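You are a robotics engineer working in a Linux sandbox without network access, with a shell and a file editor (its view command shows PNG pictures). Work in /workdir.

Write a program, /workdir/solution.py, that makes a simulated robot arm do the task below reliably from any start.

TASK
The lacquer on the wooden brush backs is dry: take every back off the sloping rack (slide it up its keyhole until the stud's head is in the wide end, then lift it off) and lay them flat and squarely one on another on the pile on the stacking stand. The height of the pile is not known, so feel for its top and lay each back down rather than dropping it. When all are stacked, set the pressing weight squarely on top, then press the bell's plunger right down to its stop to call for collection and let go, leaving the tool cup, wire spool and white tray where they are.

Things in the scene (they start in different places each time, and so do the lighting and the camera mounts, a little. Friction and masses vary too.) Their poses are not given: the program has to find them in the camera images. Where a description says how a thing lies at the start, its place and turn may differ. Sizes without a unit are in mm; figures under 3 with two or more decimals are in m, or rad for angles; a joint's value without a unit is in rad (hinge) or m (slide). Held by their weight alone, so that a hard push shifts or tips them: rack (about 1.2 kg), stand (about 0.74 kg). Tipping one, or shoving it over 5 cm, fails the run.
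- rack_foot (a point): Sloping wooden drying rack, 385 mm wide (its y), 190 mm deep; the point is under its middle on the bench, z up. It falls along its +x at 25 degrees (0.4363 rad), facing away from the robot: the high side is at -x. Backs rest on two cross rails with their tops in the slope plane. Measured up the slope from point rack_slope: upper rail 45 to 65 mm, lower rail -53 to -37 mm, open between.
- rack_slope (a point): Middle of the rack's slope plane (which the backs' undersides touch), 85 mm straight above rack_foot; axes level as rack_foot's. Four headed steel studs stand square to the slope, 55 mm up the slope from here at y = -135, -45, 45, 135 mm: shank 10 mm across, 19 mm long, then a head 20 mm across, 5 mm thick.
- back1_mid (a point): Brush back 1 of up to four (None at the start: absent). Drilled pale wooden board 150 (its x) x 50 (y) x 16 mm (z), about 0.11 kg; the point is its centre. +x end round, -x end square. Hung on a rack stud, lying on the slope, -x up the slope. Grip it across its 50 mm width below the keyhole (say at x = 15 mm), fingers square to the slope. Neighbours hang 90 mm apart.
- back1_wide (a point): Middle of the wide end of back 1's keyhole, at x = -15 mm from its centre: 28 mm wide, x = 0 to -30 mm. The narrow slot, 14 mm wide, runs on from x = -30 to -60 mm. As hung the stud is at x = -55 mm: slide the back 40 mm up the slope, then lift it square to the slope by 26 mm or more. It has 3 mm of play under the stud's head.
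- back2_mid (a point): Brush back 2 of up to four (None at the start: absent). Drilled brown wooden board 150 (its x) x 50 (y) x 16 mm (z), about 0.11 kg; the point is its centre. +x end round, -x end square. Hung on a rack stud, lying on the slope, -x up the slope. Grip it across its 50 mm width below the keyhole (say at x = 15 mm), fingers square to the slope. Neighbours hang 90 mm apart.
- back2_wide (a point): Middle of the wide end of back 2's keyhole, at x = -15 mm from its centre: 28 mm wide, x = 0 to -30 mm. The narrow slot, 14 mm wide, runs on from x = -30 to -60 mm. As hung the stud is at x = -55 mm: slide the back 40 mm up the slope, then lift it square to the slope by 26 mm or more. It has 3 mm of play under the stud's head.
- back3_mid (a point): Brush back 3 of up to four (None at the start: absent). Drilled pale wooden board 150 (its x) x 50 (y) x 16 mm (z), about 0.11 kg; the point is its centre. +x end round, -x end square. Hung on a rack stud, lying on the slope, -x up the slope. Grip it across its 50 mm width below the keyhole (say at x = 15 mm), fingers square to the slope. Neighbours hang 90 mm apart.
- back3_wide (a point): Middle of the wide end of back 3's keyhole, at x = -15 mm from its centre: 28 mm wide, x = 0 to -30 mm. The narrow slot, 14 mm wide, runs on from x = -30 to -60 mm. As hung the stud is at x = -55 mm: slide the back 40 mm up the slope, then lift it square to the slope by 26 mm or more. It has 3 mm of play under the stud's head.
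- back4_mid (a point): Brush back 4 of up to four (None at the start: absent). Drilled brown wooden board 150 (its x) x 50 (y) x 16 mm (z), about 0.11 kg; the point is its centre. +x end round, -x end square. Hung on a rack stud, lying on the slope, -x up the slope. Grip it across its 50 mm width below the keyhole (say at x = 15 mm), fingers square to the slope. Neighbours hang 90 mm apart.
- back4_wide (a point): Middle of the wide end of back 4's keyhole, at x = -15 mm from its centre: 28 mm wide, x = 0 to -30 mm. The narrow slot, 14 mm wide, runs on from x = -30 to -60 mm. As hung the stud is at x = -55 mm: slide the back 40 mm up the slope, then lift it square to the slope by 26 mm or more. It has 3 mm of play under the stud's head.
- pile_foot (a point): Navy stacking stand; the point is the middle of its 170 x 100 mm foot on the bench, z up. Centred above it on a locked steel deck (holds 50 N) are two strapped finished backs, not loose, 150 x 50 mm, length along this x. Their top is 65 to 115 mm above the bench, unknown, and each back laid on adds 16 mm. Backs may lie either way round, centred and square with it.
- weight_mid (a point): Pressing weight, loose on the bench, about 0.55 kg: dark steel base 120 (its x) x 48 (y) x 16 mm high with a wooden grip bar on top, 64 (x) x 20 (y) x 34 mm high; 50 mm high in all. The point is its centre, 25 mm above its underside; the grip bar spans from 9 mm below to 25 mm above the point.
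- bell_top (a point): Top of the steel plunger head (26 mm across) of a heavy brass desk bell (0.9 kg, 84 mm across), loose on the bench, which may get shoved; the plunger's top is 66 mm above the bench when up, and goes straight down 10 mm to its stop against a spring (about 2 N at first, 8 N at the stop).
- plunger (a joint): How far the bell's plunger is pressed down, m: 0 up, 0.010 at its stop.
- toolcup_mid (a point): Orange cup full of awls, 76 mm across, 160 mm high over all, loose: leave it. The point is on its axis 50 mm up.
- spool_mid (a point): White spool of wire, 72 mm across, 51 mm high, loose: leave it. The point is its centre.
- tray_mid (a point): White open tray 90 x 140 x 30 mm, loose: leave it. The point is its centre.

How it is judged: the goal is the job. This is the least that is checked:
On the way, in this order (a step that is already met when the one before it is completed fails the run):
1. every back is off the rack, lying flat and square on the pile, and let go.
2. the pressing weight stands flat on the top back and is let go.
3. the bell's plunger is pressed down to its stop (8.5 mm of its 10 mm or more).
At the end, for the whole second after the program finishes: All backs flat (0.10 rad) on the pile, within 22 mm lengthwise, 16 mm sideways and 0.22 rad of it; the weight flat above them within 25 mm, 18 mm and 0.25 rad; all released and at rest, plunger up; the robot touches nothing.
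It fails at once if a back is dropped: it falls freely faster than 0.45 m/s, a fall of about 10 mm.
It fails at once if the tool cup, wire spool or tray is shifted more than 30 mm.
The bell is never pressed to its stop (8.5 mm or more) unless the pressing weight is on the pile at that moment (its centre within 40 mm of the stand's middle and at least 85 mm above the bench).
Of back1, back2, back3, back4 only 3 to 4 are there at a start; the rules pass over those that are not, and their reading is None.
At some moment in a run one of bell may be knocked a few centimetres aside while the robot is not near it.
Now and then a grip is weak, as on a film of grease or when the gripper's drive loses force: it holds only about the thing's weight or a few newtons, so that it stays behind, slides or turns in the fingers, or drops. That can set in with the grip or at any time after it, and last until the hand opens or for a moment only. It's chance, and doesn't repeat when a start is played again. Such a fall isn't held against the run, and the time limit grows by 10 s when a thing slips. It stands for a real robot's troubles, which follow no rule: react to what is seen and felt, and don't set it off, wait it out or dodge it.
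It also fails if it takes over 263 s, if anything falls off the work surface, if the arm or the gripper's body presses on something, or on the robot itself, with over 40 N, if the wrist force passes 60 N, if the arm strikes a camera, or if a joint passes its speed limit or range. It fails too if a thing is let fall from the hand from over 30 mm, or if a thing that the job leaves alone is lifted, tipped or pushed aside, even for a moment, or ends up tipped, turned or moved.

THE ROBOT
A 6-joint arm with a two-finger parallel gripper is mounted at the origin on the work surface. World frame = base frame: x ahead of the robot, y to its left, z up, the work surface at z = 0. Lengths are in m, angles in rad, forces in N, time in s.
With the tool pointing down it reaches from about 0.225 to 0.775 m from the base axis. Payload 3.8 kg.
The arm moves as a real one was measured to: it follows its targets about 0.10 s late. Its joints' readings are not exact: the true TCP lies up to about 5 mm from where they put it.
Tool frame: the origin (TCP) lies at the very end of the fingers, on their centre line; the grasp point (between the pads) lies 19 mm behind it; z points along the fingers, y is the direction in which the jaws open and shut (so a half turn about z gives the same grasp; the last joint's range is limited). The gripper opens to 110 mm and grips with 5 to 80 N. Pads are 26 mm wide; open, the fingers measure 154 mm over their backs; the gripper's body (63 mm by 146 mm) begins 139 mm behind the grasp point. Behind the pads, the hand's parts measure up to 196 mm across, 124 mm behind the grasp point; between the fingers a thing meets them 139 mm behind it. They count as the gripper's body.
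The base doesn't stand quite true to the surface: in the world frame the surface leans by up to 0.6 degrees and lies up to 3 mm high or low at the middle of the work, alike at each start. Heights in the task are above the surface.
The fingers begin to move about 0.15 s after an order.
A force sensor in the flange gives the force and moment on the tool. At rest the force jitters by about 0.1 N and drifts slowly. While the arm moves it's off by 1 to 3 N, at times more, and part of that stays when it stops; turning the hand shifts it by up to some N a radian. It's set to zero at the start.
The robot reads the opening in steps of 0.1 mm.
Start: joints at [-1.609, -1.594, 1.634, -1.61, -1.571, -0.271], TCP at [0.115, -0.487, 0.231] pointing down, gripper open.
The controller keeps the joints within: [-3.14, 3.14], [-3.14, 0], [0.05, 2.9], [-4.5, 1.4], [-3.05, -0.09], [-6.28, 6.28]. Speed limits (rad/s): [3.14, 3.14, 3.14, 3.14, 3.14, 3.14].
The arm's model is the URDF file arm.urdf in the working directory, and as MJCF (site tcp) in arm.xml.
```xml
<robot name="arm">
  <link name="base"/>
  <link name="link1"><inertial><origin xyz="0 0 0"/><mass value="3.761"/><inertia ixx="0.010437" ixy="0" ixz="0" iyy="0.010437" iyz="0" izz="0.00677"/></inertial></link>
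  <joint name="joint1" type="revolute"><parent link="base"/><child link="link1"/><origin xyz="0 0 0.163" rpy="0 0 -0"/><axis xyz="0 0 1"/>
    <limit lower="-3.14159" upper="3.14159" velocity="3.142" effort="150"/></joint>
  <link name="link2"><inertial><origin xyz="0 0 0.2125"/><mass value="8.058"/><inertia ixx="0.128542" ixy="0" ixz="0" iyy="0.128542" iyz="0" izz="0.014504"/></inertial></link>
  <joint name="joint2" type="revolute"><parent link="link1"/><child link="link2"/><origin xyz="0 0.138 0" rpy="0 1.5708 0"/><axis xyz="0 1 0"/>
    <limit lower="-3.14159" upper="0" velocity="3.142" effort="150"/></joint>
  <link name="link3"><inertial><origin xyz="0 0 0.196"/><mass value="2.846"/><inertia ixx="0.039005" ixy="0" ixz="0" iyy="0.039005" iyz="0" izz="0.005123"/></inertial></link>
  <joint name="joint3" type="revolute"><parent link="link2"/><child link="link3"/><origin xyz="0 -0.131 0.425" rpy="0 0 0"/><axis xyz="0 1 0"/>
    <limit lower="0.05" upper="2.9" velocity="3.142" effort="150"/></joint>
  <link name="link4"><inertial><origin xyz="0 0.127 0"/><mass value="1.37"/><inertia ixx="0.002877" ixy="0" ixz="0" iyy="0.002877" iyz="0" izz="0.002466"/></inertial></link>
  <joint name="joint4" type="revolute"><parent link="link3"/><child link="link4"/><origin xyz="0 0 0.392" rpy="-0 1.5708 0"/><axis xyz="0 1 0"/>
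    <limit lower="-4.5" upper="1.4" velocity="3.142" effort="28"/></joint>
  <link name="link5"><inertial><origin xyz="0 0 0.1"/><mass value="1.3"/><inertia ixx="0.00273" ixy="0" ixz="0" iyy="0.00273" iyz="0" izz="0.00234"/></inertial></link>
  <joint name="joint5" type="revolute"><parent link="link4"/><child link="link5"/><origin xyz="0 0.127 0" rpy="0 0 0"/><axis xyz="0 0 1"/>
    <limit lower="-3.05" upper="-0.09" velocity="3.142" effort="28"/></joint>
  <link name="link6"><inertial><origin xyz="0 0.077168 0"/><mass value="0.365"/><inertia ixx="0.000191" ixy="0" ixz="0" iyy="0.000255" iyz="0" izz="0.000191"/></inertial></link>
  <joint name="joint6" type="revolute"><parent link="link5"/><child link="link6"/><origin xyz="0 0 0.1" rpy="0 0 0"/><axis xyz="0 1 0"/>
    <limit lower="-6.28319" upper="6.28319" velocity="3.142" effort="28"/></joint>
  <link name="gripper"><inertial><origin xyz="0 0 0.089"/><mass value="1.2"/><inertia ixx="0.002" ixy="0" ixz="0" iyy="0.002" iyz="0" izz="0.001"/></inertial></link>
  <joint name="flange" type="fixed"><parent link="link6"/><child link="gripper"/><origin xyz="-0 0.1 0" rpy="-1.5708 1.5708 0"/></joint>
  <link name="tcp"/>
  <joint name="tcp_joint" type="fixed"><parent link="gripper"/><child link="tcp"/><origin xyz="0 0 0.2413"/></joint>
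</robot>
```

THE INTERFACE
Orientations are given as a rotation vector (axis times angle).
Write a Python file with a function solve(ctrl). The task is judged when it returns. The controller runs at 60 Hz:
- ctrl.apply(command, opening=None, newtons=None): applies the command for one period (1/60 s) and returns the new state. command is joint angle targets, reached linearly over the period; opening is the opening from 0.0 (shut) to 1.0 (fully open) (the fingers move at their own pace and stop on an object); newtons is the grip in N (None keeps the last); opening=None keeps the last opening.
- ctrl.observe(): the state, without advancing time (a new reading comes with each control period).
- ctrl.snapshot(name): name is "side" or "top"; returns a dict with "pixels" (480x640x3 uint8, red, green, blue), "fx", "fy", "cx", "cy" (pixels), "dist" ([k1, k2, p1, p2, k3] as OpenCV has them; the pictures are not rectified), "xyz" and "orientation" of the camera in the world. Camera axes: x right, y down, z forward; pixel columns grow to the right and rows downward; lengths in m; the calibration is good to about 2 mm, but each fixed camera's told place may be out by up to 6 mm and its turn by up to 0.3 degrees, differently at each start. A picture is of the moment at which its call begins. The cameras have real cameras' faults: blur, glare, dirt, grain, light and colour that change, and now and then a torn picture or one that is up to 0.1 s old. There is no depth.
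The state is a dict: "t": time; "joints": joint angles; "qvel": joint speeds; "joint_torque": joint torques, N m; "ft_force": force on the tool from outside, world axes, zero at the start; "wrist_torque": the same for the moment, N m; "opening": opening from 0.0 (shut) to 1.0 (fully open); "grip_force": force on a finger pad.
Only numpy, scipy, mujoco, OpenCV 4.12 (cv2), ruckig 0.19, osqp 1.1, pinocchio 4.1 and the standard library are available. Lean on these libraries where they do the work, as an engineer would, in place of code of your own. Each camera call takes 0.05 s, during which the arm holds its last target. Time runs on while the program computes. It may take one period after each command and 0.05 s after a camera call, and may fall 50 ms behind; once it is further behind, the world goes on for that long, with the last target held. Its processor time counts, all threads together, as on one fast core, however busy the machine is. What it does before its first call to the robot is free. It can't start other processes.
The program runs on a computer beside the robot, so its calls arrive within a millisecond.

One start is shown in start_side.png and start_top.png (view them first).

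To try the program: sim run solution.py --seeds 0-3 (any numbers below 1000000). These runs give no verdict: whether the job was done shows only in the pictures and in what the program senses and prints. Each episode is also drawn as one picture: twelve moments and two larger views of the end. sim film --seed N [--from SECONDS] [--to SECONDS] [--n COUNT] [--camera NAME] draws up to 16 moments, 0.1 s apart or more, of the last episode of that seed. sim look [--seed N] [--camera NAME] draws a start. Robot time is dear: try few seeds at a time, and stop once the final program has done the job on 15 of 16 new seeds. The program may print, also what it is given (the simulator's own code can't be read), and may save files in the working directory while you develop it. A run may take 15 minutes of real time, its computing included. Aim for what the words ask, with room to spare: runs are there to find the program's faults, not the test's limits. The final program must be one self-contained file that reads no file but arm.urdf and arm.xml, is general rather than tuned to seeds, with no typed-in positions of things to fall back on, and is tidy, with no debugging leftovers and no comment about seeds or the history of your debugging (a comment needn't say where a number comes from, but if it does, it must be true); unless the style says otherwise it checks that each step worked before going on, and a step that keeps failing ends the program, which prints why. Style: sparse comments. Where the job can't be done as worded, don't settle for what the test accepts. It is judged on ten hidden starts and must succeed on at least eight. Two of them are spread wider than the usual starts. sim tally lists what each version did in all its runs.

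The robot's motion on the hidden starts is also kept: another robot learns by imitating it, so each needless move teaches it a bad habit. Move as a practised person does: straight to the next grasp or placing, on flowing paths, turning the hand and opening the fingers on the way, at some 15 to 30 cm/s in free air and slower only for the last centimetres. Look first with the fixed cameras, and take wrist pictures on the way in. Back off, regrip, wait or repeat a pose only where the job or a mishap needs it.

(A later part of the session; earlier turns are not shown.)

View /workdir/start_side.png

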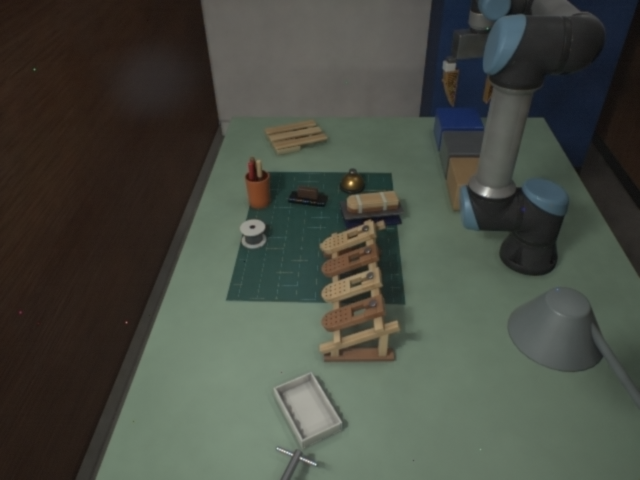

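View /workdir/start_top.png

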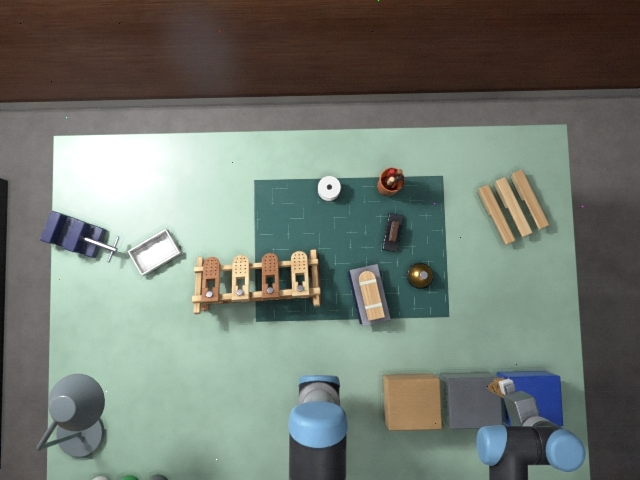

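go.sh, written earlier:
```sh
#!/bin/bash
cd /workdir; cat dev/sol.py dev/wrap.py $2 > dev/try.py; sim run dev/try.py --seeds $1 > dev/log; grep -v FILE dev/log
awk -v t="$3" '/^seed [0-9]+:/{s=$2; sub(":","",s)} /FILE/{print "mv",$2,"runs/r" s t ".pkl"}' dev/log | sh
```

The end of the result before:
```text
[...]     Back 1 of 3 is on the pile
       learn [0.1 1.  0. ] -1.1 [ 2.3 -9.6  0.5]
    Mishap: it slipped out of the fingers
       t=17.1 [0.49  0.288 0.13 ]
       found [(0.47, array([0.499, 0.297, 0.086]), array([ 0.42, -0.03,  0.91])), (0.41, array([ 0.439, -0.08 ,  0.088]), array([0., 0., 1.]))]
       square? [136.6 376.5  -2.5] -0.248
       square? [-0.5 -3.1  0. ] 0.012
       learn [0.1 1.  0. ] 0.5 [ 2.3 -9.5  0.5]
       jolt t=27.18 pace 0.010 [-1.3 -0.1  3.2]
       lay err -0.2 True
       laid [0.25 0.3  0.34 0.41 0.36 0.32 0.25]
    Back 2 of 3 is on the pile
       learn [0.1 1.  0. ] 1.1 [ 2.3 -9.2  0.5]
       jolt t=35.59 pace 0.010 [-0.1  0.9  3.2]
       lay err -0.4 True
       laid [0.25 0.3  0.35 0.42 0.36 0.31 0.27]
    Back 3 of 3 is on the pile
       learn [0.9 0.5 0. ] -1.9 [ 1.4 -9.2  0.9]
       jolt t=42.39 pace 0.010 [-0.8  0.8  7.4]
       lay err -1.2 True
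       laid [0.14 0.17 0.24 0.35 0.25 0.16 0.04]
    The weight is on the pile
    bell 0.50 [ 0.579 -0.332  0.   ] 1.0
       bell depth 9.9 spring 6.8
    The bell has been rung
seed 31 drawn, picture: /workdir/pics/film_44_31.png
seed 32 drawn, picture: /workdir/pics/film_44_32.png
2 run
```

```bash
cd /workdir; PYTHONPATH=dev python3 - <<'E'
from ed import Ed
e=Ed()
e.span("    def find_strays","    @staticmethod",'''    def find_strays(self, views, arm_boxes):
        """Account for every back after a mishap: on its stud, fallen, or on the pile."""
        self.rack = fit(rack_shape(self.slots), self.rack, views, PLANAR, arm_boxes, (1.5, 1, 1))
        missing = self.total - len(self.slots) - self.laid
        screens = self.screens() + arm_boxes
        seats = [self.hung(slot) @ pose(x) for slot in range(4) if slot not in self.slots
                 for x in np.arange(-0.048, 0.001, 0.012)]
        found = [best_fit(BACK, seats, views, PLANAR, screens)]
        last_score, last = (self.on_pile(self.pile_top() @ pose(z=-BACK_THICK), views, arm_boxes) if self.laid
                            else (likeness(PILE, self.pile, views, arm_boxes) - 0.1, None))
        added = self.on_pile(self.pile_top(), views, screens)
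        print("   last %.2f added %.2f" % (last_score, added[0]))  # DEV
        if missing and added[0] > last_score:
            found.append(added)
        # Lying flat where it belongs is likelier than any other pose that fits as well.
        found = [(score + 0.03, T) for score, T in found] + self.fallen(views, screens)
        print("   found", [(round(float(s), 2), T[:3, 3].round(3), T[:3, 2].round(2)) for s, T in found])  # DEV
        strays = []
        for score, T in sorted(found, key=lambda pair: -pair[0]):
            needed = SEEN + 0.05 if len(strays) < missing else SEEN + 0.2
            if score > needed and all(np.linalg.norm((T - other)[:2, 3]) > 0.05 for other in strays):
                strays.append(T)
        if len(strays) < missing:
            raise Mishap("a back is nowhere to be seen")
        if (self.laid and last_score > SEEN + 0.15 and not self.is_square(last @ pose(z=BACK_THICK))
                and all(np.linalg.norm((T - last)[:2, 3]) > 0.06 for T in strays)):
            strays.append(last)
        self.strays = sorted((T for T in strays if not self.is_square(T)), key=lambda T: -T[2, 3])
        self.laid = max(self.total - len(self.slots) - len(self.strays), 0)

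''')
e.rep('''            arm.press(moved(goal, 0.002 * UP), CREEP, 12.0)
''','''            arm.press(moved(goal, 0.002 * UP), CREEP, 12.0)
            if (arm.reading("ft_force") - arm.zero)[2] < 1.0:
                touched = not arm.move((floor, CREEP))
''')
e.rep('''        felt -= scene.laid * BACK_THICK
''','''        felt -= scene.laid * BACK_THICK
        if self.pile_sure and abs(felt - self.pile_felt + BACK_THICK) < 0.004 and scene.laid:
            print("The pile is one back short")
            scene.laid -= 1
            felt += BACK_THICK
''')
e.rep('''        if abs(error) > 0.009:
            scene.pile''','''        self.pile_sure = abs(error) < 0.009
        if not self.pile_sure:
            scene.pile''')
e.rep("        self.weight_set = False\n","        self.pile_sure = False\n        self.weight_set = False\n")
e.rep("                if mishaps and not self.weight_set:","                lost = scene.total - scene.laid - len(scene.slots) - len(scene.strays)\n                if (mishaps or lost) and not self.weight_set:")
e.save()
E
cat > dev/hook.py <<'E'
def hook(job):
    arm=job.arm; tick=arm.tick; st=dict(n=0,done=False,plan=None)
    def t(T=None):
        sc=job.scene
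        if st['plan'] is None:
            r=np.random.default_rng(int(abs(sc.first_views[0].eye[0])*1e7)); st['plan']=(r.integers(0,3),r.uniform(0.0,1.0)); print('   PLAN',st['plan'])
        k,f=st['plan']
        if not st['done'] and arm.held and sc.laid==k:
            y0=st.setdefault('y0',arm.target[1,3])
            if arm.target[2,3]>.14 and (arm.target[1,3]-y0)/(sc.pile[1,3]-y0)>f*.9-.1: st['done']=True; st['n']=14
        if st['n']>0:
            st['n']-=1; w=arm.width; arm.width=.056; tick(T); arm.width=w
        else: tick(T)
    arm.tick=t
E
dev/go.sh 40-45 dev/hook.py h | grep -v 'jolt.*pace 0.0[012]\|learn\|laid \[\|printed\|drawn'
```

```text
seed 40: ran (61.28 s, 5.29 s of it while the program computed)
  peaks (forces smoothed over 0.04 s; joint_speed as a share of its limit): {'wrist_N': 24.05, 'joint_speed': 0.52}
    weight 0.37 [ 0.454 -0.408  0.   ]
    bell 0.42 [ 0.638 -0.283  0.   ] 1.0
       PLAN (np.int64(1), 0.8715590244137699)
       lay err -13.1 True
    Back 1 of 4 is on the pile
    Mishap: it slipped out of the fingers
       t=17.3 [ 0.527 -0.08   0.14 ]
       last 0.43 added 0.43
       found [(0.21, array([0.536, 0.139, 0.086]), array([ 0.42, -0.07,  0.91])), (0.46, array([ 0.515, -0.079,  0.104]), array([0., 0., 1.])), (0.58, array([0.531, 0.027, 0.008]), array([0.04, 0.07, 1.  ])), (0.51, array([ 0.515, -0.082,  0.098]), array([0.01, 0.09, 1.  ])), (0.29, array([0.535, 0.076, 0.045]), array([0.06, 0.28, 0.96]))]
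       square? [1.5 0.7 0. ] -0.011
       square? [  8.4 109.6 -95.8] 0.216
       square? [-0.4 -0.2 -5.9] -0.002
       pick [-0.003 -0.     0.004] [ 0.  0. -1.] 0.76
       jolt t=22.23 pace 0.072 [ 0.6 -0.1  1.8]
       jolt t=22.75 pace 0.060 [ 0.1 -0.6  0.1]
       jolt t=26.98 pace 0.030 [-0.3 -0.4  1.4]
       lay err 5.6 True
    Back 2 of 4 is on the pile
    Mishap: the fingers met something on the way in
       t=28.8 [ 0.516 -0.079  0.116]
       last 0.44 added 0.45
       found [(0.33, array([0.564, 0.325, 0.086]), array([ 0.42, -0.07,  0.91])), (0.48, array([ 0.515, -0.08 ,  0.12 ]), array([0., 0., 1.])), (0.54, array([ 0.515, -0.084,  0.114]), array([0.01, 0.12, 0.99])), (0.42, array([0.577, 0.351, 0.   ]), array([0., 0., 1.])), (0.41, array([0.594, 0.44 , 0.051]), array([ 0.19, -0.71,  0.68]))]
       square? [ 1.  -0.3  0. ] -0.029
       square? [-0.3 -2.1 -5.8] -0.009
       square? [  34.2  435.  -119.9] -0.217
       pick [0.009 0.    0.004] [ 0.  0. -1.] 0.0
       jolt t=34.83 pace 0.269 [ 0.2 -0.7  0.7]
       jolt t=35.41 pace 0.161 [-2.2 -0.1 -2.3]
       jolt t=35.89 pace 0.126 [-0.7  0.3 -0.6]
       jolt t=36.33 pace 0.109 [-0.4  1.   1. ]
       jolt t=36.73 pace 0.092 [-0.2 -0.8  0.5]
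       jolt t=37.12 pace 0.084 [0.3 0.4 0.2]
       jolt t=37.52 pace 0.076 [-0.2 -0.2  0.3]
       jolt t=37.96 pace 0.070 [-0.1  0.2  0.1]
       jolt t=38.39 pace 0.055 [-0.6 -1.   3.1]
    Mishap: the fingers met something on the way in
       t=38.4 [0.588 0.351 0.025]
       last 0.44 added 0.45
       found [(0.24, array([0.557, 0.326, 0.089]), array([ 0.42, -0.07,  0.91])), (0.48, array([ 0.515, -0.081,  0.12 ]), array([0., 0., 1.])), (0.54, array([ 0.515, -0.084,  0.114]), array([0.  , 0.11, 0.99])), (0.46, array([0.587, 0.443, 0.084]), array([ 0.41, -0.16,  0.9 ])), (0.45, array([0.568, 0.36 , 0.031]), array([ 0.61, -0.37,  0.7 ]))]
       square? [ 1.  -0.4  0. ] -0.028
       square? [-0.5 -2.2 -5.8] -0.007
       square? [ 38.3 527.6 -36. ] 0.251
       square? [ 24.6 443.9 -88.8] 0.079
       pick [0.009 0.    0.004] [ 0.  0. -1.] 1.27
       jolt t=46.24 pace 0.060 [-0.8  0.4 -4.6]
       soft t=47.42 [0.6 0.1 1. ]
    Mishap: it caught as it was lifted
       t=47.4 [0.598 0.447 0.089]
       last 0.43 added 0.44
       found [(0.23, array([0.556, 0.327, 0.09 ]), array([ 0.42, -0.07,  0.91])), (0.47, array([ 0.514, -0.096,  0.104]), array([0., 0., 1.])), (0.55, array([ 0.515, -0.083,  0.115]), array([0.  , 0.09, 1.  ])), (0.42, array([0.589, 0.453, 0.059]), array([ 0.42, -0.42,  0.8 ])), (0.41, array([0.582, 0.361, 0.   ]), array([0., 0., 1.]))]
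       square? [ 2.2 -2.1  0. ] -0.013
       square? [-0.9 -1.8 10.8] -0.012
       square? [ 39.7 538.3 -44.5] 0.214
       pick [0.009 0.    0.004] [ 0.  0. -1.] 0.0
    Mishap: the fingers closed to 39 mm
       t=54.4 [ 0.526 -0.081  0.122]
       last 0.44 added 0.43
       found [(0.23, array([0.555, 0.327, 0.09 ]), array([ 0.42, -0.07,  0.91])), (0.55, array([ 0.515, -0.098,  0.114]), array([0.01, 0.11, 0.99])), (0.42, array([0.589, 0.454, 0.059]), array([ 0.42, -0.44,  0.79])), (0.39, array([0.582, 0.361, 0.   ]), array([0., 0., 1.]))]
       square? [  2.1 -17.3   0. ] -0.038
       square? [  0.1 -16.6  10.5] -0.034
       square? [ 40.1 538.9 -45.4] 0.215
       pick [0.009 0.    0.003] [ 0. -0. -1.] 0.01
    Stopped: 5 mishaps in a row, the last: the fingers closed to 39 mm
seed 41: ran (55.15 s, 1.62 s of it while the program computed)
  peaks (forces smoothed over 0.04 s; joint_speed as a share of its limit): {'wrist_N': 17.43, 'joint_speed': 0.44}
    weight 0.47 [ 0.474 -0.412  0.   ]
    bell 0.42 [ 0.594 -0.274  0.   ] 1.0
       PLAN (np.int64(2), 0.18122595738041358)
       lay err -3.1 True
    Back 1 of 3 is on the pile
       lay err 0.2 True
    Back 2 of 3 is on the pile
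    Mishap: it slipped out of the fingers
       t=22.3 [ 0.459 -0.014  0.176]
       last 0.54 added 0.41
       found [(0.24, array([ 0.477, -0.023,  0.097]), array([0.42, 0.05, 0.91])), (0.56, array([ 0.425, -0.245,  0.117]), array([-0.04,  0.01,  1.  ])), (0.53, array([ 0.436,  0.039, -0.   ]), array([0., 0., 1.])), (0.21, array([ 0.402,  0.115, -0.   ]), array([0., 0., 1.]))]
       square? [-1.8 -1.1  0. ] 0.005
       square? [ -1.5  -1.5 -16.9] 0.011
       square? [  20.7  282.2 -134.2] 0.707
       pick [0.009 0.    0.003] [ 0.  0. -1.] 0.0
       lay err 1.7 True
    Back 2 of 3 is on the pile
       pick [0.009 0.    0.004] [ 0.  0. -1.] 0.0
       jolt t=35.31 pace 0.280 [-2.1 -0.7 -6.9]
       jolt t=40.91 pace 0.030 [-1.1  0.2  1.2]
       lay err 3.9 True
    Back 3 of 3 is on the pile
       jolt t=47.59 pace 0.041 [ 0.7 -1.4 -1.4]
       jolt t=48.12 pace 0.030 [-0.3  1.   6.3]
       lay err 11.8 True
    The weight is on the pile
    bell 0.32 [ 0.594 -0.274  0.   ] 1.0
    Mishap: the fingers met something on the way in
       t=49.0 [ 0.428 -0.242  0.194]
    bell 0.29 [ 0.594 -0.274  0.   ] 1.0
       bell depth 9.4 spring 6.3
    The bell has been rung
seed 42: ran (32.18 s, 3.28 s of it while the program computed)
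  peaks (forces smoothed over 0.04 s; joint_speed as a share of its limit): {'wrist_N': 42.35, 'joint_speed': 0.37}
    weight 0.46 [ 0.533 -0.434  0.   ]
    bell 0.49 [ 0.421 -0.333  0.   ] 1.0
       PLAN (np.int64(0), 0.18841483427875183)
    Mishap: it slipped out of the fingers
       t=8.4 [ 0.624 -0.144  0.169]
       last 0.43 added 0.33
       found [(0.23, array([0.646, 0.015, 0.095]), array([0.42, 0.03, 0.91])), (0.59, array([ 0.612, -0.128,  0.012]), array([-0.08,  0.32,  0.95]))]
       square? [ 17.   58.7 -91.3] 0.007
       pick [0.045 0.    0.006] [-0.2   0.   -0.98] 1.54
       jolt t=13.18 pace 0.139 [ 0.3 -0.7  1.7]
       jolt t=13.57 pace 0.098 [-0.8  0.7  3.6]
    Mishap: the fingers met something on the way in
       t=13.6 [ 0.66  -0.104  0.058]
       last 0.42 added 0.33
       found [(0.23, array([0.642, 0.018, 0.096]), array([0.42, 0.03, 0.91])), (0.59, array([ 0.612, -0.128,  0.012]), array([-0.07,  0.28,  0.96]))]
       square? [ 17.3  59.4 -91.8] 0.002
       pick [ 0.045 -0.     0.006] [-0.2  -0.   -0.98] 1.49
       jolt t=19.29 pace 0.135 [ 0.2 -2.4  8.6]
    Mishap: the fingers met something on the way in
       t=19.3 [ 0.66  -0.104  0.058]
       last 0.41 added 0.33
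       found [(0.23, array([0.642, 0.018, 0.096]), array([0.42, 0.03, 0.91])), (0.57, array([ 0.612, -0.127,  0.012]), array([-0.08,  0.28,  0.96]))]
       square? [ 17.5  60.  -91.9] -0.006
       pick [ 0.045 -0.     0.006] [-0.2   0.   -0.98] 1.57
       jolt t=24.85 pace 0.133 [ 0.8 -1.6  8.1]
    Mishap: the fingers met something on the way in
       t=24.9 [ 0.659 -0.104  0.058]
       last 0.40 added 0.32
       found [(0.23, array([0.642, 0.018, 0.096]), array([0.42, 0.03, 0.91])), (0.58, array([ 0.612, -0.126,  0.011]), array([-0.07,  0.27,  0.96]))]
       square? [ 17.5  61.1 -92.5] -0.021
       pick [0.009 0.    0.003] [ 0.  0. -1.] 1.41
       jolt t=30.27 pace 0.204 [ 0.7 -0.7  0.2]
       jolt t=30.83 pace 0.130 [ 2.7 -3.   8. ]
    Stopped: 5 mishaps in a row, the last: the fingers met something on the way in
seed 43: ran (63.59 s, 6.49 s of it while the program computed)
  peaks (forces smoothed over 0.04 s; joint_speed as a share of its limit): {'wrist_N': 16.8, 'joint_speed': 0.51}
    weight 0.45 [ 0.659 -0.264  0.   ]
    bell 0.52 [ 0.503 -0.432  0.   ] 1.0
       PLAN (np.int64(1), 0.1758336414261501)
       lay err -0.5 True
    Back 1 of 3 is on the pile
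    Mishap: it slipped out of the fingers
       t=14.0 [ 0.464 -0.181  0.168]
       last 0.48 added 0.38
       found [(0.31, array([ 0.481, -0.107,  0.097]), array([0.42, 0.05, 0.91])), (0.52, array([ 0.434, -0.296,  0.109]), array([0.  , 0.03, 1.  ])), (0.52, array([ 0.501, -0.061,  0.   ]), array([0., 0., 1.])), (0.3, array([0.499, 0.012, 0.   ]), array([0., 0., 1.]))]
       square? [-1.  -3.2  0. ] -0.005
       square? [  76.4  230.2 -122.2] 0.993
       square? [ -1.   -2.  -13.1] -0.006
       pick [ 0.009 -0.     0.004] [ 0.  0. -1.] 0.0
       lay err 3.5 True
    Back 1 of 3 is on the pile
       pick [ 0.009 -0.     0.004] [ 0. -0. -1.] 0.0
       jolt t=24.16 pace 0.259 [ 0.6 -0.3  1. ]
       jolt t=24.84 pace 0.094 [-1.  -0.  -1.4]
       jolt t=25.39 pace 0.060 [ 0.6  0.2 -0.5]
       jolt t=28.06 pace 0.249 [ 0.9 -0.2 -7.7]
       jolt t=32.16 pace 0.030 [1.3 0.1 5.3]
       lay err 47.3 True
    Back 2 of 3 is on the pile
    Mishap: the fingers closed to 39 mm
       t=37.4 [0.486 0.165 0.086]
       last 0.32 added 0.21
       found [(0.23, array([ 0.48 , -0.022,  0.094]), array([0.42, 0.05, 0.91])), (0.41, array([ 0.57 , -0.109,  0.03 ]), array([ 0.28, -0.6 ,  0.75])), (0.41, array([ 0.345, -0.138,  0.079]), array([ 0.21, -0.54,  0.82])), (0.39, array([ 0.363, -0.085,  0.095]), array([-0.1 ,  0.18,  0.98])), (0.4, array([ 0.523, -0.071,  0.059]), array([-0.07,  0.24,  0.97])), (0.31, array([ 0.316, -0.16 ,  0.   ]), array([0., 0., 1.]))]
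       square? [-83.1 158.3 -68. ] -0.346
       pick [-0.003 -0.     0.006] [ 0.2   0.   -0.98] 0.39
    Mishap: the fingers closed to 39 mm
       t=44.5 [ 0.351 -0.138  0.087]
       last 0.32 added 0.21
       found [(0.23, array([ 0.48 , -0.022,  0.094]), array([0.42, 0.05, 0.91])), (0.41, array([ 0.57 , -0.109,  0.031]), array([ 0.28, -0.6 ,  0.75])), (0.42, array([ 0.355, -0.145,  0.053]), array([-0.16,  0.22,  0.96])), (0.4, array([ 0.523, -0.071,  0.059]), array([-0.09,  0.25,  0.96])), (0.41, array([ 0.363, -0.085,  0.094]), array([-0.11,  0.18,  0.98]))]
       square? [-73.8 151.1 -93.7] -0.366
       pick [0.009 0.    0.003] [ 0. -0. -1.] 0.04
    Mishap: the fingers closed to 39 mm
       t=50.4 [ 0.348 -0.146  0.059]
       last 0.32 added 0.23
       found [(0.23, array([ 0.504, -0.017,  0.084]), array([0.42, 0.05, 0.91])), (0.38, array([ 0.575, -0.122,  0.   ]), array([0., 0., 1.])), (0.39, array([ 0.523, -0.071,  0.059]), array([-0.07,  0.24,  0.97])), (0.33, array([ 0.396, -0.072,  0.096]), array([-0.12,  0.24,  0.96])), (0.39, array([ 0.483, -0.079,  0.084]), array([ 0.22, -0.53,  0.82]))]
       square? [ 56.9 211.5 -62.9] 0.358
       pick [ 0.009 -0.     0.003] [ 0. -0. -1.] 0.18
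    Mishap: the fingers closed to 39 mm
       t=55.8 [ 0.494 -0.075  0.09 ]
       last 0.30 added 0.20
       found [(0.24, array([ 0.508, -0.016,  0.083]), array([0.42, 0.06, 0.91])), (0.38, array([ 0.576, -0.122,  0.   ]), array([0., 0., 1.])), (0.38, array([ 0.363, -0.077,  0.11 ]), array([-0.03, -0.29,  0.96])), (0.4, array([ 0.523, -0.071,  0.059]), array([-0.07,  0.24,  0.97])), (0.42, array([ 0.371, -0.138,  0.054]), array([-0.15,  0.23,  0.96]))]
       square? [-57.6 157.5 -92.8] -0.365
       pick [0.009 0.    0.003] [ 0. -0. -1.] 0.04
    Stopped: 5 mishaps in a row, the last: the fingers closed to 39 mm
seed 44: ran (53.96 s, 5.08 s of it while the program computed)
  peaks (forces smoothed over 0.04 s; joint_speed as a share of its limit): {'wrist_N': 20.32, 'joint_speed': 0.67}
    weight 0.44 [ 0.614 -0.356  0.   ]
    bell 0.45 [ 0.359 -0.396  0.   ] 0.98
       PLAN (np.int64(1), 0.3646056121586747)
       lay err -8.4 True
    Back 1 of 4 is on the pile
    Mishap: it slipped out of the fingers
       t=16.7 [ 0.575 -0.026  0.168]
       last 0.47 added 0.29
       found [(0.22, array([0.601, 0.099, 0.096]), array([0.42, 0.07, 0.91])), (0.45, array([ 0.553, -0.098,  0.096]), array([0.  , 0.15, 0.99])), (0.49, array([0.596, 0.057, 0.104]), array([0.53, 0.12, 0.84])), (0.24, array([0.623, 0.111, 0.084]), array([ 0.59, -0.36,  0.73]))]
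       square? [-2.4  2.9  0. ] -0.008
       square? [ 10.  161.3 -12.2] 0.152
       square? [ -1.1   0.7 -20.4] -0.003
       pick [0.009 0.    0.006] [ 0.2   0.   -0.98] 0.11
       jolt t=25.12 pace 0.061 [-0.2  0.4 -0.5]
       jolt t=25.31 pace 0.057 [ 2.2 -1.1 -7.7]
       lay err 19.6 True
    Back 1 of 4 is on the pile
       pick [0.009 0.    0.004] [ 0.  0. -1.] 0.01
       lay err -22.0 False
    Mishap: the top of the pile was not felt
       t=34.2 [ 0.566 -0.097  0.109]
       last 0.51 added 0.32
       found [(0.18, array([0.605, 0.097, 0.094]), array([0.42, 0.07, 0.91]))]
    Mishap: a back is nowhere to be seen
       t=36.6 [0.416 0.059 0.204]
       last 0.52 added 0.34
       found [(0.18, array([0.584, 0.092, 0.104]), array([0.42, 0.07, 0.91])), (0.45, array([0.571, 0.125, 0.061]), array([-0.87, -0.34,  0.36]))]
       square? [4.  5.5 0. ] -0.082
       square? [-27.6 221.8 -67.6] 0.832
       pick [ 0.045 -0.     0.006] [-0.2  -0.   -0.98] 0.89
    Mishap: the fingers closed to 39 mm
       t=43.4 [0.564 0.164 0.084]
       last 0.51 added 0.34
       found [(0.17, array([0.604, 0.099, 0.093]), array([0.42, 0.07, 0.91])), (0.34, array([0.508, 0.167, 0.062]), array([ 0.45, -0.62,  0.64])), (0.29, array([0.516, 0.119, 0.172]), array([ 0.49, -0.52,  0.7 ])), (0.37, array([0.464, 0.125, 0.034]), array([0.22, 0.27, 0.94]))]
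       square? [4.  5.5 0. ] -0.082
       square? [-132.5  200.2  -94.9] -0.438
       pick [ 0.009 -0.     0.003] [ 0. -0. -1.] 0.06
       jolt t=46.04 pace 0.280 [-3.7 -0.6  6.7]
    Mishap: the fingers closed to 39 mm
       t=49.6 [0.46  0.126 0.038]
       last 0.51 added 0.34
       found [(0.18, array([0.605, 0.098, 0.094]), array([0.42, 0.07, 0.91]))]
    Stopped: 5 mishaps in a row, the last: a back is nowhere to be seen
seed 45: stopped at 114.52 s: the program stopped with an error, or used up its computing time (114.52 s, 10.74 s of it while the program computed)
  peaks (forces smoothed over 0.04 s; joint_speed as a share of its limit): {'wrist_N': 19.22, 'joint_speed': 0.65}
    Traceback (most recent call last):
      File "/workdir/dev/try.py", line 1126, in solve
    OSError: [Errno 27] File too large
    weight 0.46 [ 0.452 -0.437  0.   ]
    bell 0.48 [ 0.603 -0.382  0.   ] 1.0
       PLAN (np.int64(2), 0.2521611837416976)
       lay err -1.1 True
    Back 1 of 3 is on the pile
       lay err -0.0 True
    Back 2 of 3 is on the pile
    Mishap: it slipped out of the fingers
       t=25.4 [0.493 0.147 0.169]
       last 0.43 added 0.36
       found [(0.17, array([0.53 , 0.084, 0.097]), array([0.42, 0.05, 0.91])), (0.54, array([ 0.457, -0.134,  0.091]), array([-0.04,  0.21,  0.98])), (0.52, array([ 0.497,  0.146, -0.   ]), array([0., 0., 1.])), (0.45, array([ 0.495,  0.094, -0.   ]), array([0., 0., 1.]))]
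       square? [-1.5 -2.4  0. ] -0.002
       square? [ -1.   -5.1 -13.1] -0.002
       square? [  66.6  269.7 -104.1] 0.993
       square? [  59.5  217.9 -104.1] -0.992
       pick [0.009 0.    0.004] [ 0. -0. -1.] 0.02
    Mishap: it slipped out of the fingers
       t=32.0 [ 0.466 -0.125  0.11 ]
       last 0.36 added 0.42
       found [(0.19, array([0.527, 0.083, 0.099]), array([0.42, 0.05, 0.91])), (0.45, array([ 0.456, -0.14 ,  0.072]), array([0., 0., 1.])), (0.53, array([ 0.457, -0.138,  0.092]), array([0.  , 0.09, 1.  ])), (0.52, array([ 0.497,  0.146, -0.   ]), array([0., 0., 1.])), (0.45, array([ 0.495,  0.094, -0.   ]), array([0., 0., 1.]))]
       square? [-1.5 -9.2 20.1] -0.038
       square? [ 66.5 269.4 -72.1] 0.992
       square? [ 59.4 218.4 -72.1] -0.991
       pick [ 0.009 -0.     0.003] [ 0.  0. -1.] 0.0
       jolt t=40.43 pace 0.064 [ 0.1 -0.2  0.2]
       jolt t=40.63 pace 0.056 [ 1.3 -0.6 -7.7]
       lay err 19.7 True
    Back 1 of 3 is on the pile
       pick [0.009 0.    0.004] [ 0.  0. -1.] 0.0
    Mishap: the fingers met something on the way in
       t=41.8 [ 0.467 -0.127  0.095]
       last 0.49 added 0.37
       found [(0.18, array([0.531, 0.084, 0.097]), array([0.42, 0.05, 0.91])), (0.56, array([ 0.457, -0.134,  0.092]), array([-0.04,  0.17,  0.98])), (0.52, array([ 0.497,  0.146, -0.   ]), array([0., 0., 1.])), (0.46, array([ 0.495,  0.094, -0.   ]), array([0., 0., 1.]))]
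       square? [-0.2 -4.7  0. ] -0.005
       square? [ -0.8  -7.  -14.5] 0.0
       square? [  66.7  267.6 -106.9] 0.992
       square? [  59.7  216.5 -106.9] -0.992
       pick [0.009 0.    0.004] [ 0.  0. -1.] 0.02
       lay err 4.4 True
    Back 1 of 3 is on the pile
       pick [ 0.009 -0.     0.004] [ 0.  0. -1.] 0.0
    Mishap: the fingers met something on the way in
       t=51.8 [ 0.467 -0.125  0.099]
       last 0.48 added 0.36
       found [(0.19, array([0.531, 0.084, 0.097]), array([0.42, 0.05, 0.91])), (0.55, array([ 0.458, -0.131,  0.093]), array([-0.01,  0.15,  0.99])), (0.52, array([ 0.497,  0.145, -0.   ]), array([0., 0., 1.])), (0.45, array([ 0.495,  0.094, -0.   ]), array([0., 0., 1.]))]
       square? [ 0.7 -1.7  0. ] -0.005
       square? [  0.6  -3.7 -14.2] -0.002
       square? [  66.8  267.5 -106.9] 0.992
       square? [  59.7  216.3 -106.9] -0.991
       pick [ 0.009 -0.     0.004] [ 0. -0. -1.] 0.01
       lay err 0.9 True
    Back 1 of 3 is on the pile
       pick [ 0.009 -0.     0.004] [ 0.  0. -1.] 0.0
       jolt t=65.59 pace 0.280 [-1.6 -0.4 -8.9]
       soft t=69.42 [ 1.4  0.8 -2.5]
       soft t=79.99 [ 1.1 -0.2  2.3]
       lay err -17.6 True
    The pile is one back short
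    Back 1 of 3 is on the pile
       last 0.44 added 0.41
       found [(-0.06, array([0.552, 0.087, 0.086]), array([0.42, 0.05, 0.91])), (0.45, array([ 0.449, -0.123,  0.111]), array([ 0.46, -0.28,  0.84])), (0.5, array([ 0.454, -0.255,  0.029]), array([ 0.45, -0.5 ,  0.74])), (0.48, array([ 0.576, -0.013,  0.129]), array([ 0.38, -0.4 ,  0.84])), (0.48, array([0.605, 0.027, 0.133]), array([ 0.45, -0.51,  0.73])), (0.45, array([ 0.516, -0.063,  0.129]), array([ 0.41, -0.45,  0.79])), (0.4, array([0.664, 0.032, 0.11 ]), array([ 0.43, -0.44,  0.79]))]
       square? [ 5.7 -3.2  0. ] -0.007
       square? [ -15.7 -126.7  -77.7] -0.677
       square? [162.7 138.3  26.5] 0.728
       square? [64.7 58.4 22. ] -0.537
       square? [-7.4  5.4  4.5] -0.029
       pick [ 0.009 -0.     0.003] [ 0.  0. -1.] 0.27
    Mishap: the fingers closed to 39 mm
       t=87.4 [0.621 0.03  0.129]
       last 0.27 added 0.43
       found [(-0.06, array([0.522, 0.088, 0.101]), array([0.42, 0.05, 0.91])), (0.46, array([ 0.463, -0.13 ,  0.091]), array([0., 0., 1.])), (0.44, array([ 0.447, -0.124,  0.114]), array([ 0.53, -0.23,  0.82])), (0.48, array([ 0.566, -0.025,  0.017]), array([ 0.2 , -0.17,  0.96])), (0.46, array([0.603, 0.026, 0.13 ]), array([ 0.4 , -0.39,  0.83])), (0.5, array([ 0.503, -0.071,  0.124]), array([ 0.52, -0.53,  0.67])), (0.38, array([0.664, 0.053, 0.13 ]), array([-0.26, -0.86,  0.44]))]
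       square? [51.6 51.1 32.8] 0.61
       square? [118.8  91.2 -73.6] -0.615
       square? [ 5.8 -3.   0. ] 0.001
       square? [160.9 138.3  38.9] 0.607
       pick [ 0.009 -0.     0.004] [ 0.  0. -1.] 0.17
    Mishap: the fingers closed to 39 mm
       t=94.2 [0.612 0.033 0.132]
       last 0.27 added 0.43
       found [(-0.02, array([0.555, 0.093, 0.085]), array([0.42, 0.05, 0.91])), (0.46, array([ 0.461, -0.13 ,  0.091]), array([0., 0., 1.])), (0.5, array([ 0.458, -0.252,  0.029]), array([ 0.51, -0.5 ,  0.7 ])), (0.45, array([ 0.462, -0.131,  0.095]), array([-0.03,  0.13,  0.99])), (0.47, array([ 0.568, -0.017,  0.016]), array([ 0.21, -0.16,  0.96])), (0.45, array([0.599, 0.03 , 0.129]), array([ 0.44, -0.41,  0.8 ])), (0.4, array([ 0.424, -0.126,  0.119]), array([ 0.51, -0.52,  0.68])), (0.45, array([ 0.504, -0.067,  0.128]), array([ 0.5 , -0.49,  0.71]))]
       square? [ -11.6 -124.2  -61.6] -0.662
       square? [121.2  98.5 -74.4] -0.63
       square? [ 3.5 -3.   0. ] -0.002
       square? [52.5 55.6 36.9] 0.627
       square? [156.8 142.6  38.6] 0.633
       pick [0.009 0.    0.003] [ 0. -0. -1.] 0.2
    Mishap: the fingers closed to 39 mm
       t=100.8 [0.607 0.037 0.132]
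       last 0.28 added 0.44
       found [(0.02, array([0.552, 0.093, 0.087]), array([0.42, 0.05, 0.91])), (0.47, array([ 0.461, -0.13 ,  0.091]), array([0., 0., 1.])), (0.45, array([ 0.462, -0.131,  0.096]), array([-0.06,  0.12,  0.99])), (0.47, array([ 0.564, -0.017,  0.016]), array([ 0.21, -0.15,  0.96])), (0.47, array([0.589, 0.034, 0.133]), array([ 0.49, -0.46,  0.75])), (0.42, array([ 0.423, -0.125,  0.12 ]), array([ 0.53, -0.52,  0.67])), (0.47, array([ 0.506, -0.063,  0.125]), array([ 0.55, -0.51,  0.67]))]
       square? [117.   99.4 -75. ] -0.651
       square? [55.1 59.  34.5] 0.65
       square? [ 3.6 -3.   0. ] -0.005
       square? [147.6 147.5  42.3] -0.766
       pick [0.009 0.    0.004] [ 0.  0. -1.] 0.25
    Mishap: the fingers closed to 39 mm
       t=107.9 [0.593 0.024 0.128]
       last 0.28 added 0.44
       found [(0.06, array([0.557, 0.094, 0.085]), array([0.42, 0.05, 0.91])), (0.47, array([ 0.462, -0.13 ,  0.091]), array([0., 0., 1.])), (0.46, array([ 0.462, -0.131,  0.094]), array([-0.01,  0.12,  0.99])), (0.43, array([ 0.57 , -0.008,  0.01 ]), array([ 0.13, -0.09,  0.99])), (0.42, array([0.596, 0.037, 0.1  ]), array([ 0.5 , -0.45,  0.74])), (0.42, array([ 0.425, -0.131,  0.118]), array([ 0.54, -0.48,  0.69])), (0.46, array([ 0.494, -0.072,  0.132]), array([ 0.48, -0.42,  0.77]))]
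       square? [ 4.7 -2.9  0. ] -0.002
       square? [42.3 51.6 41.5] 0.655
       square? [124.  107.3 -80.9] 0.669
       square? [154.2 149.3   8.9] 0.68
       pick [ 0.009 -0.     0.004] [ 0.  0. -1.] 0.23
    Stopped: 5 mishaps in a row, the last: the fingers closed to 39 mm
6 run
sh: line 6: syntax error near unexpected token `('
sh: line 6: `mv print('FILE',name) runs/r45h.pkl'
```

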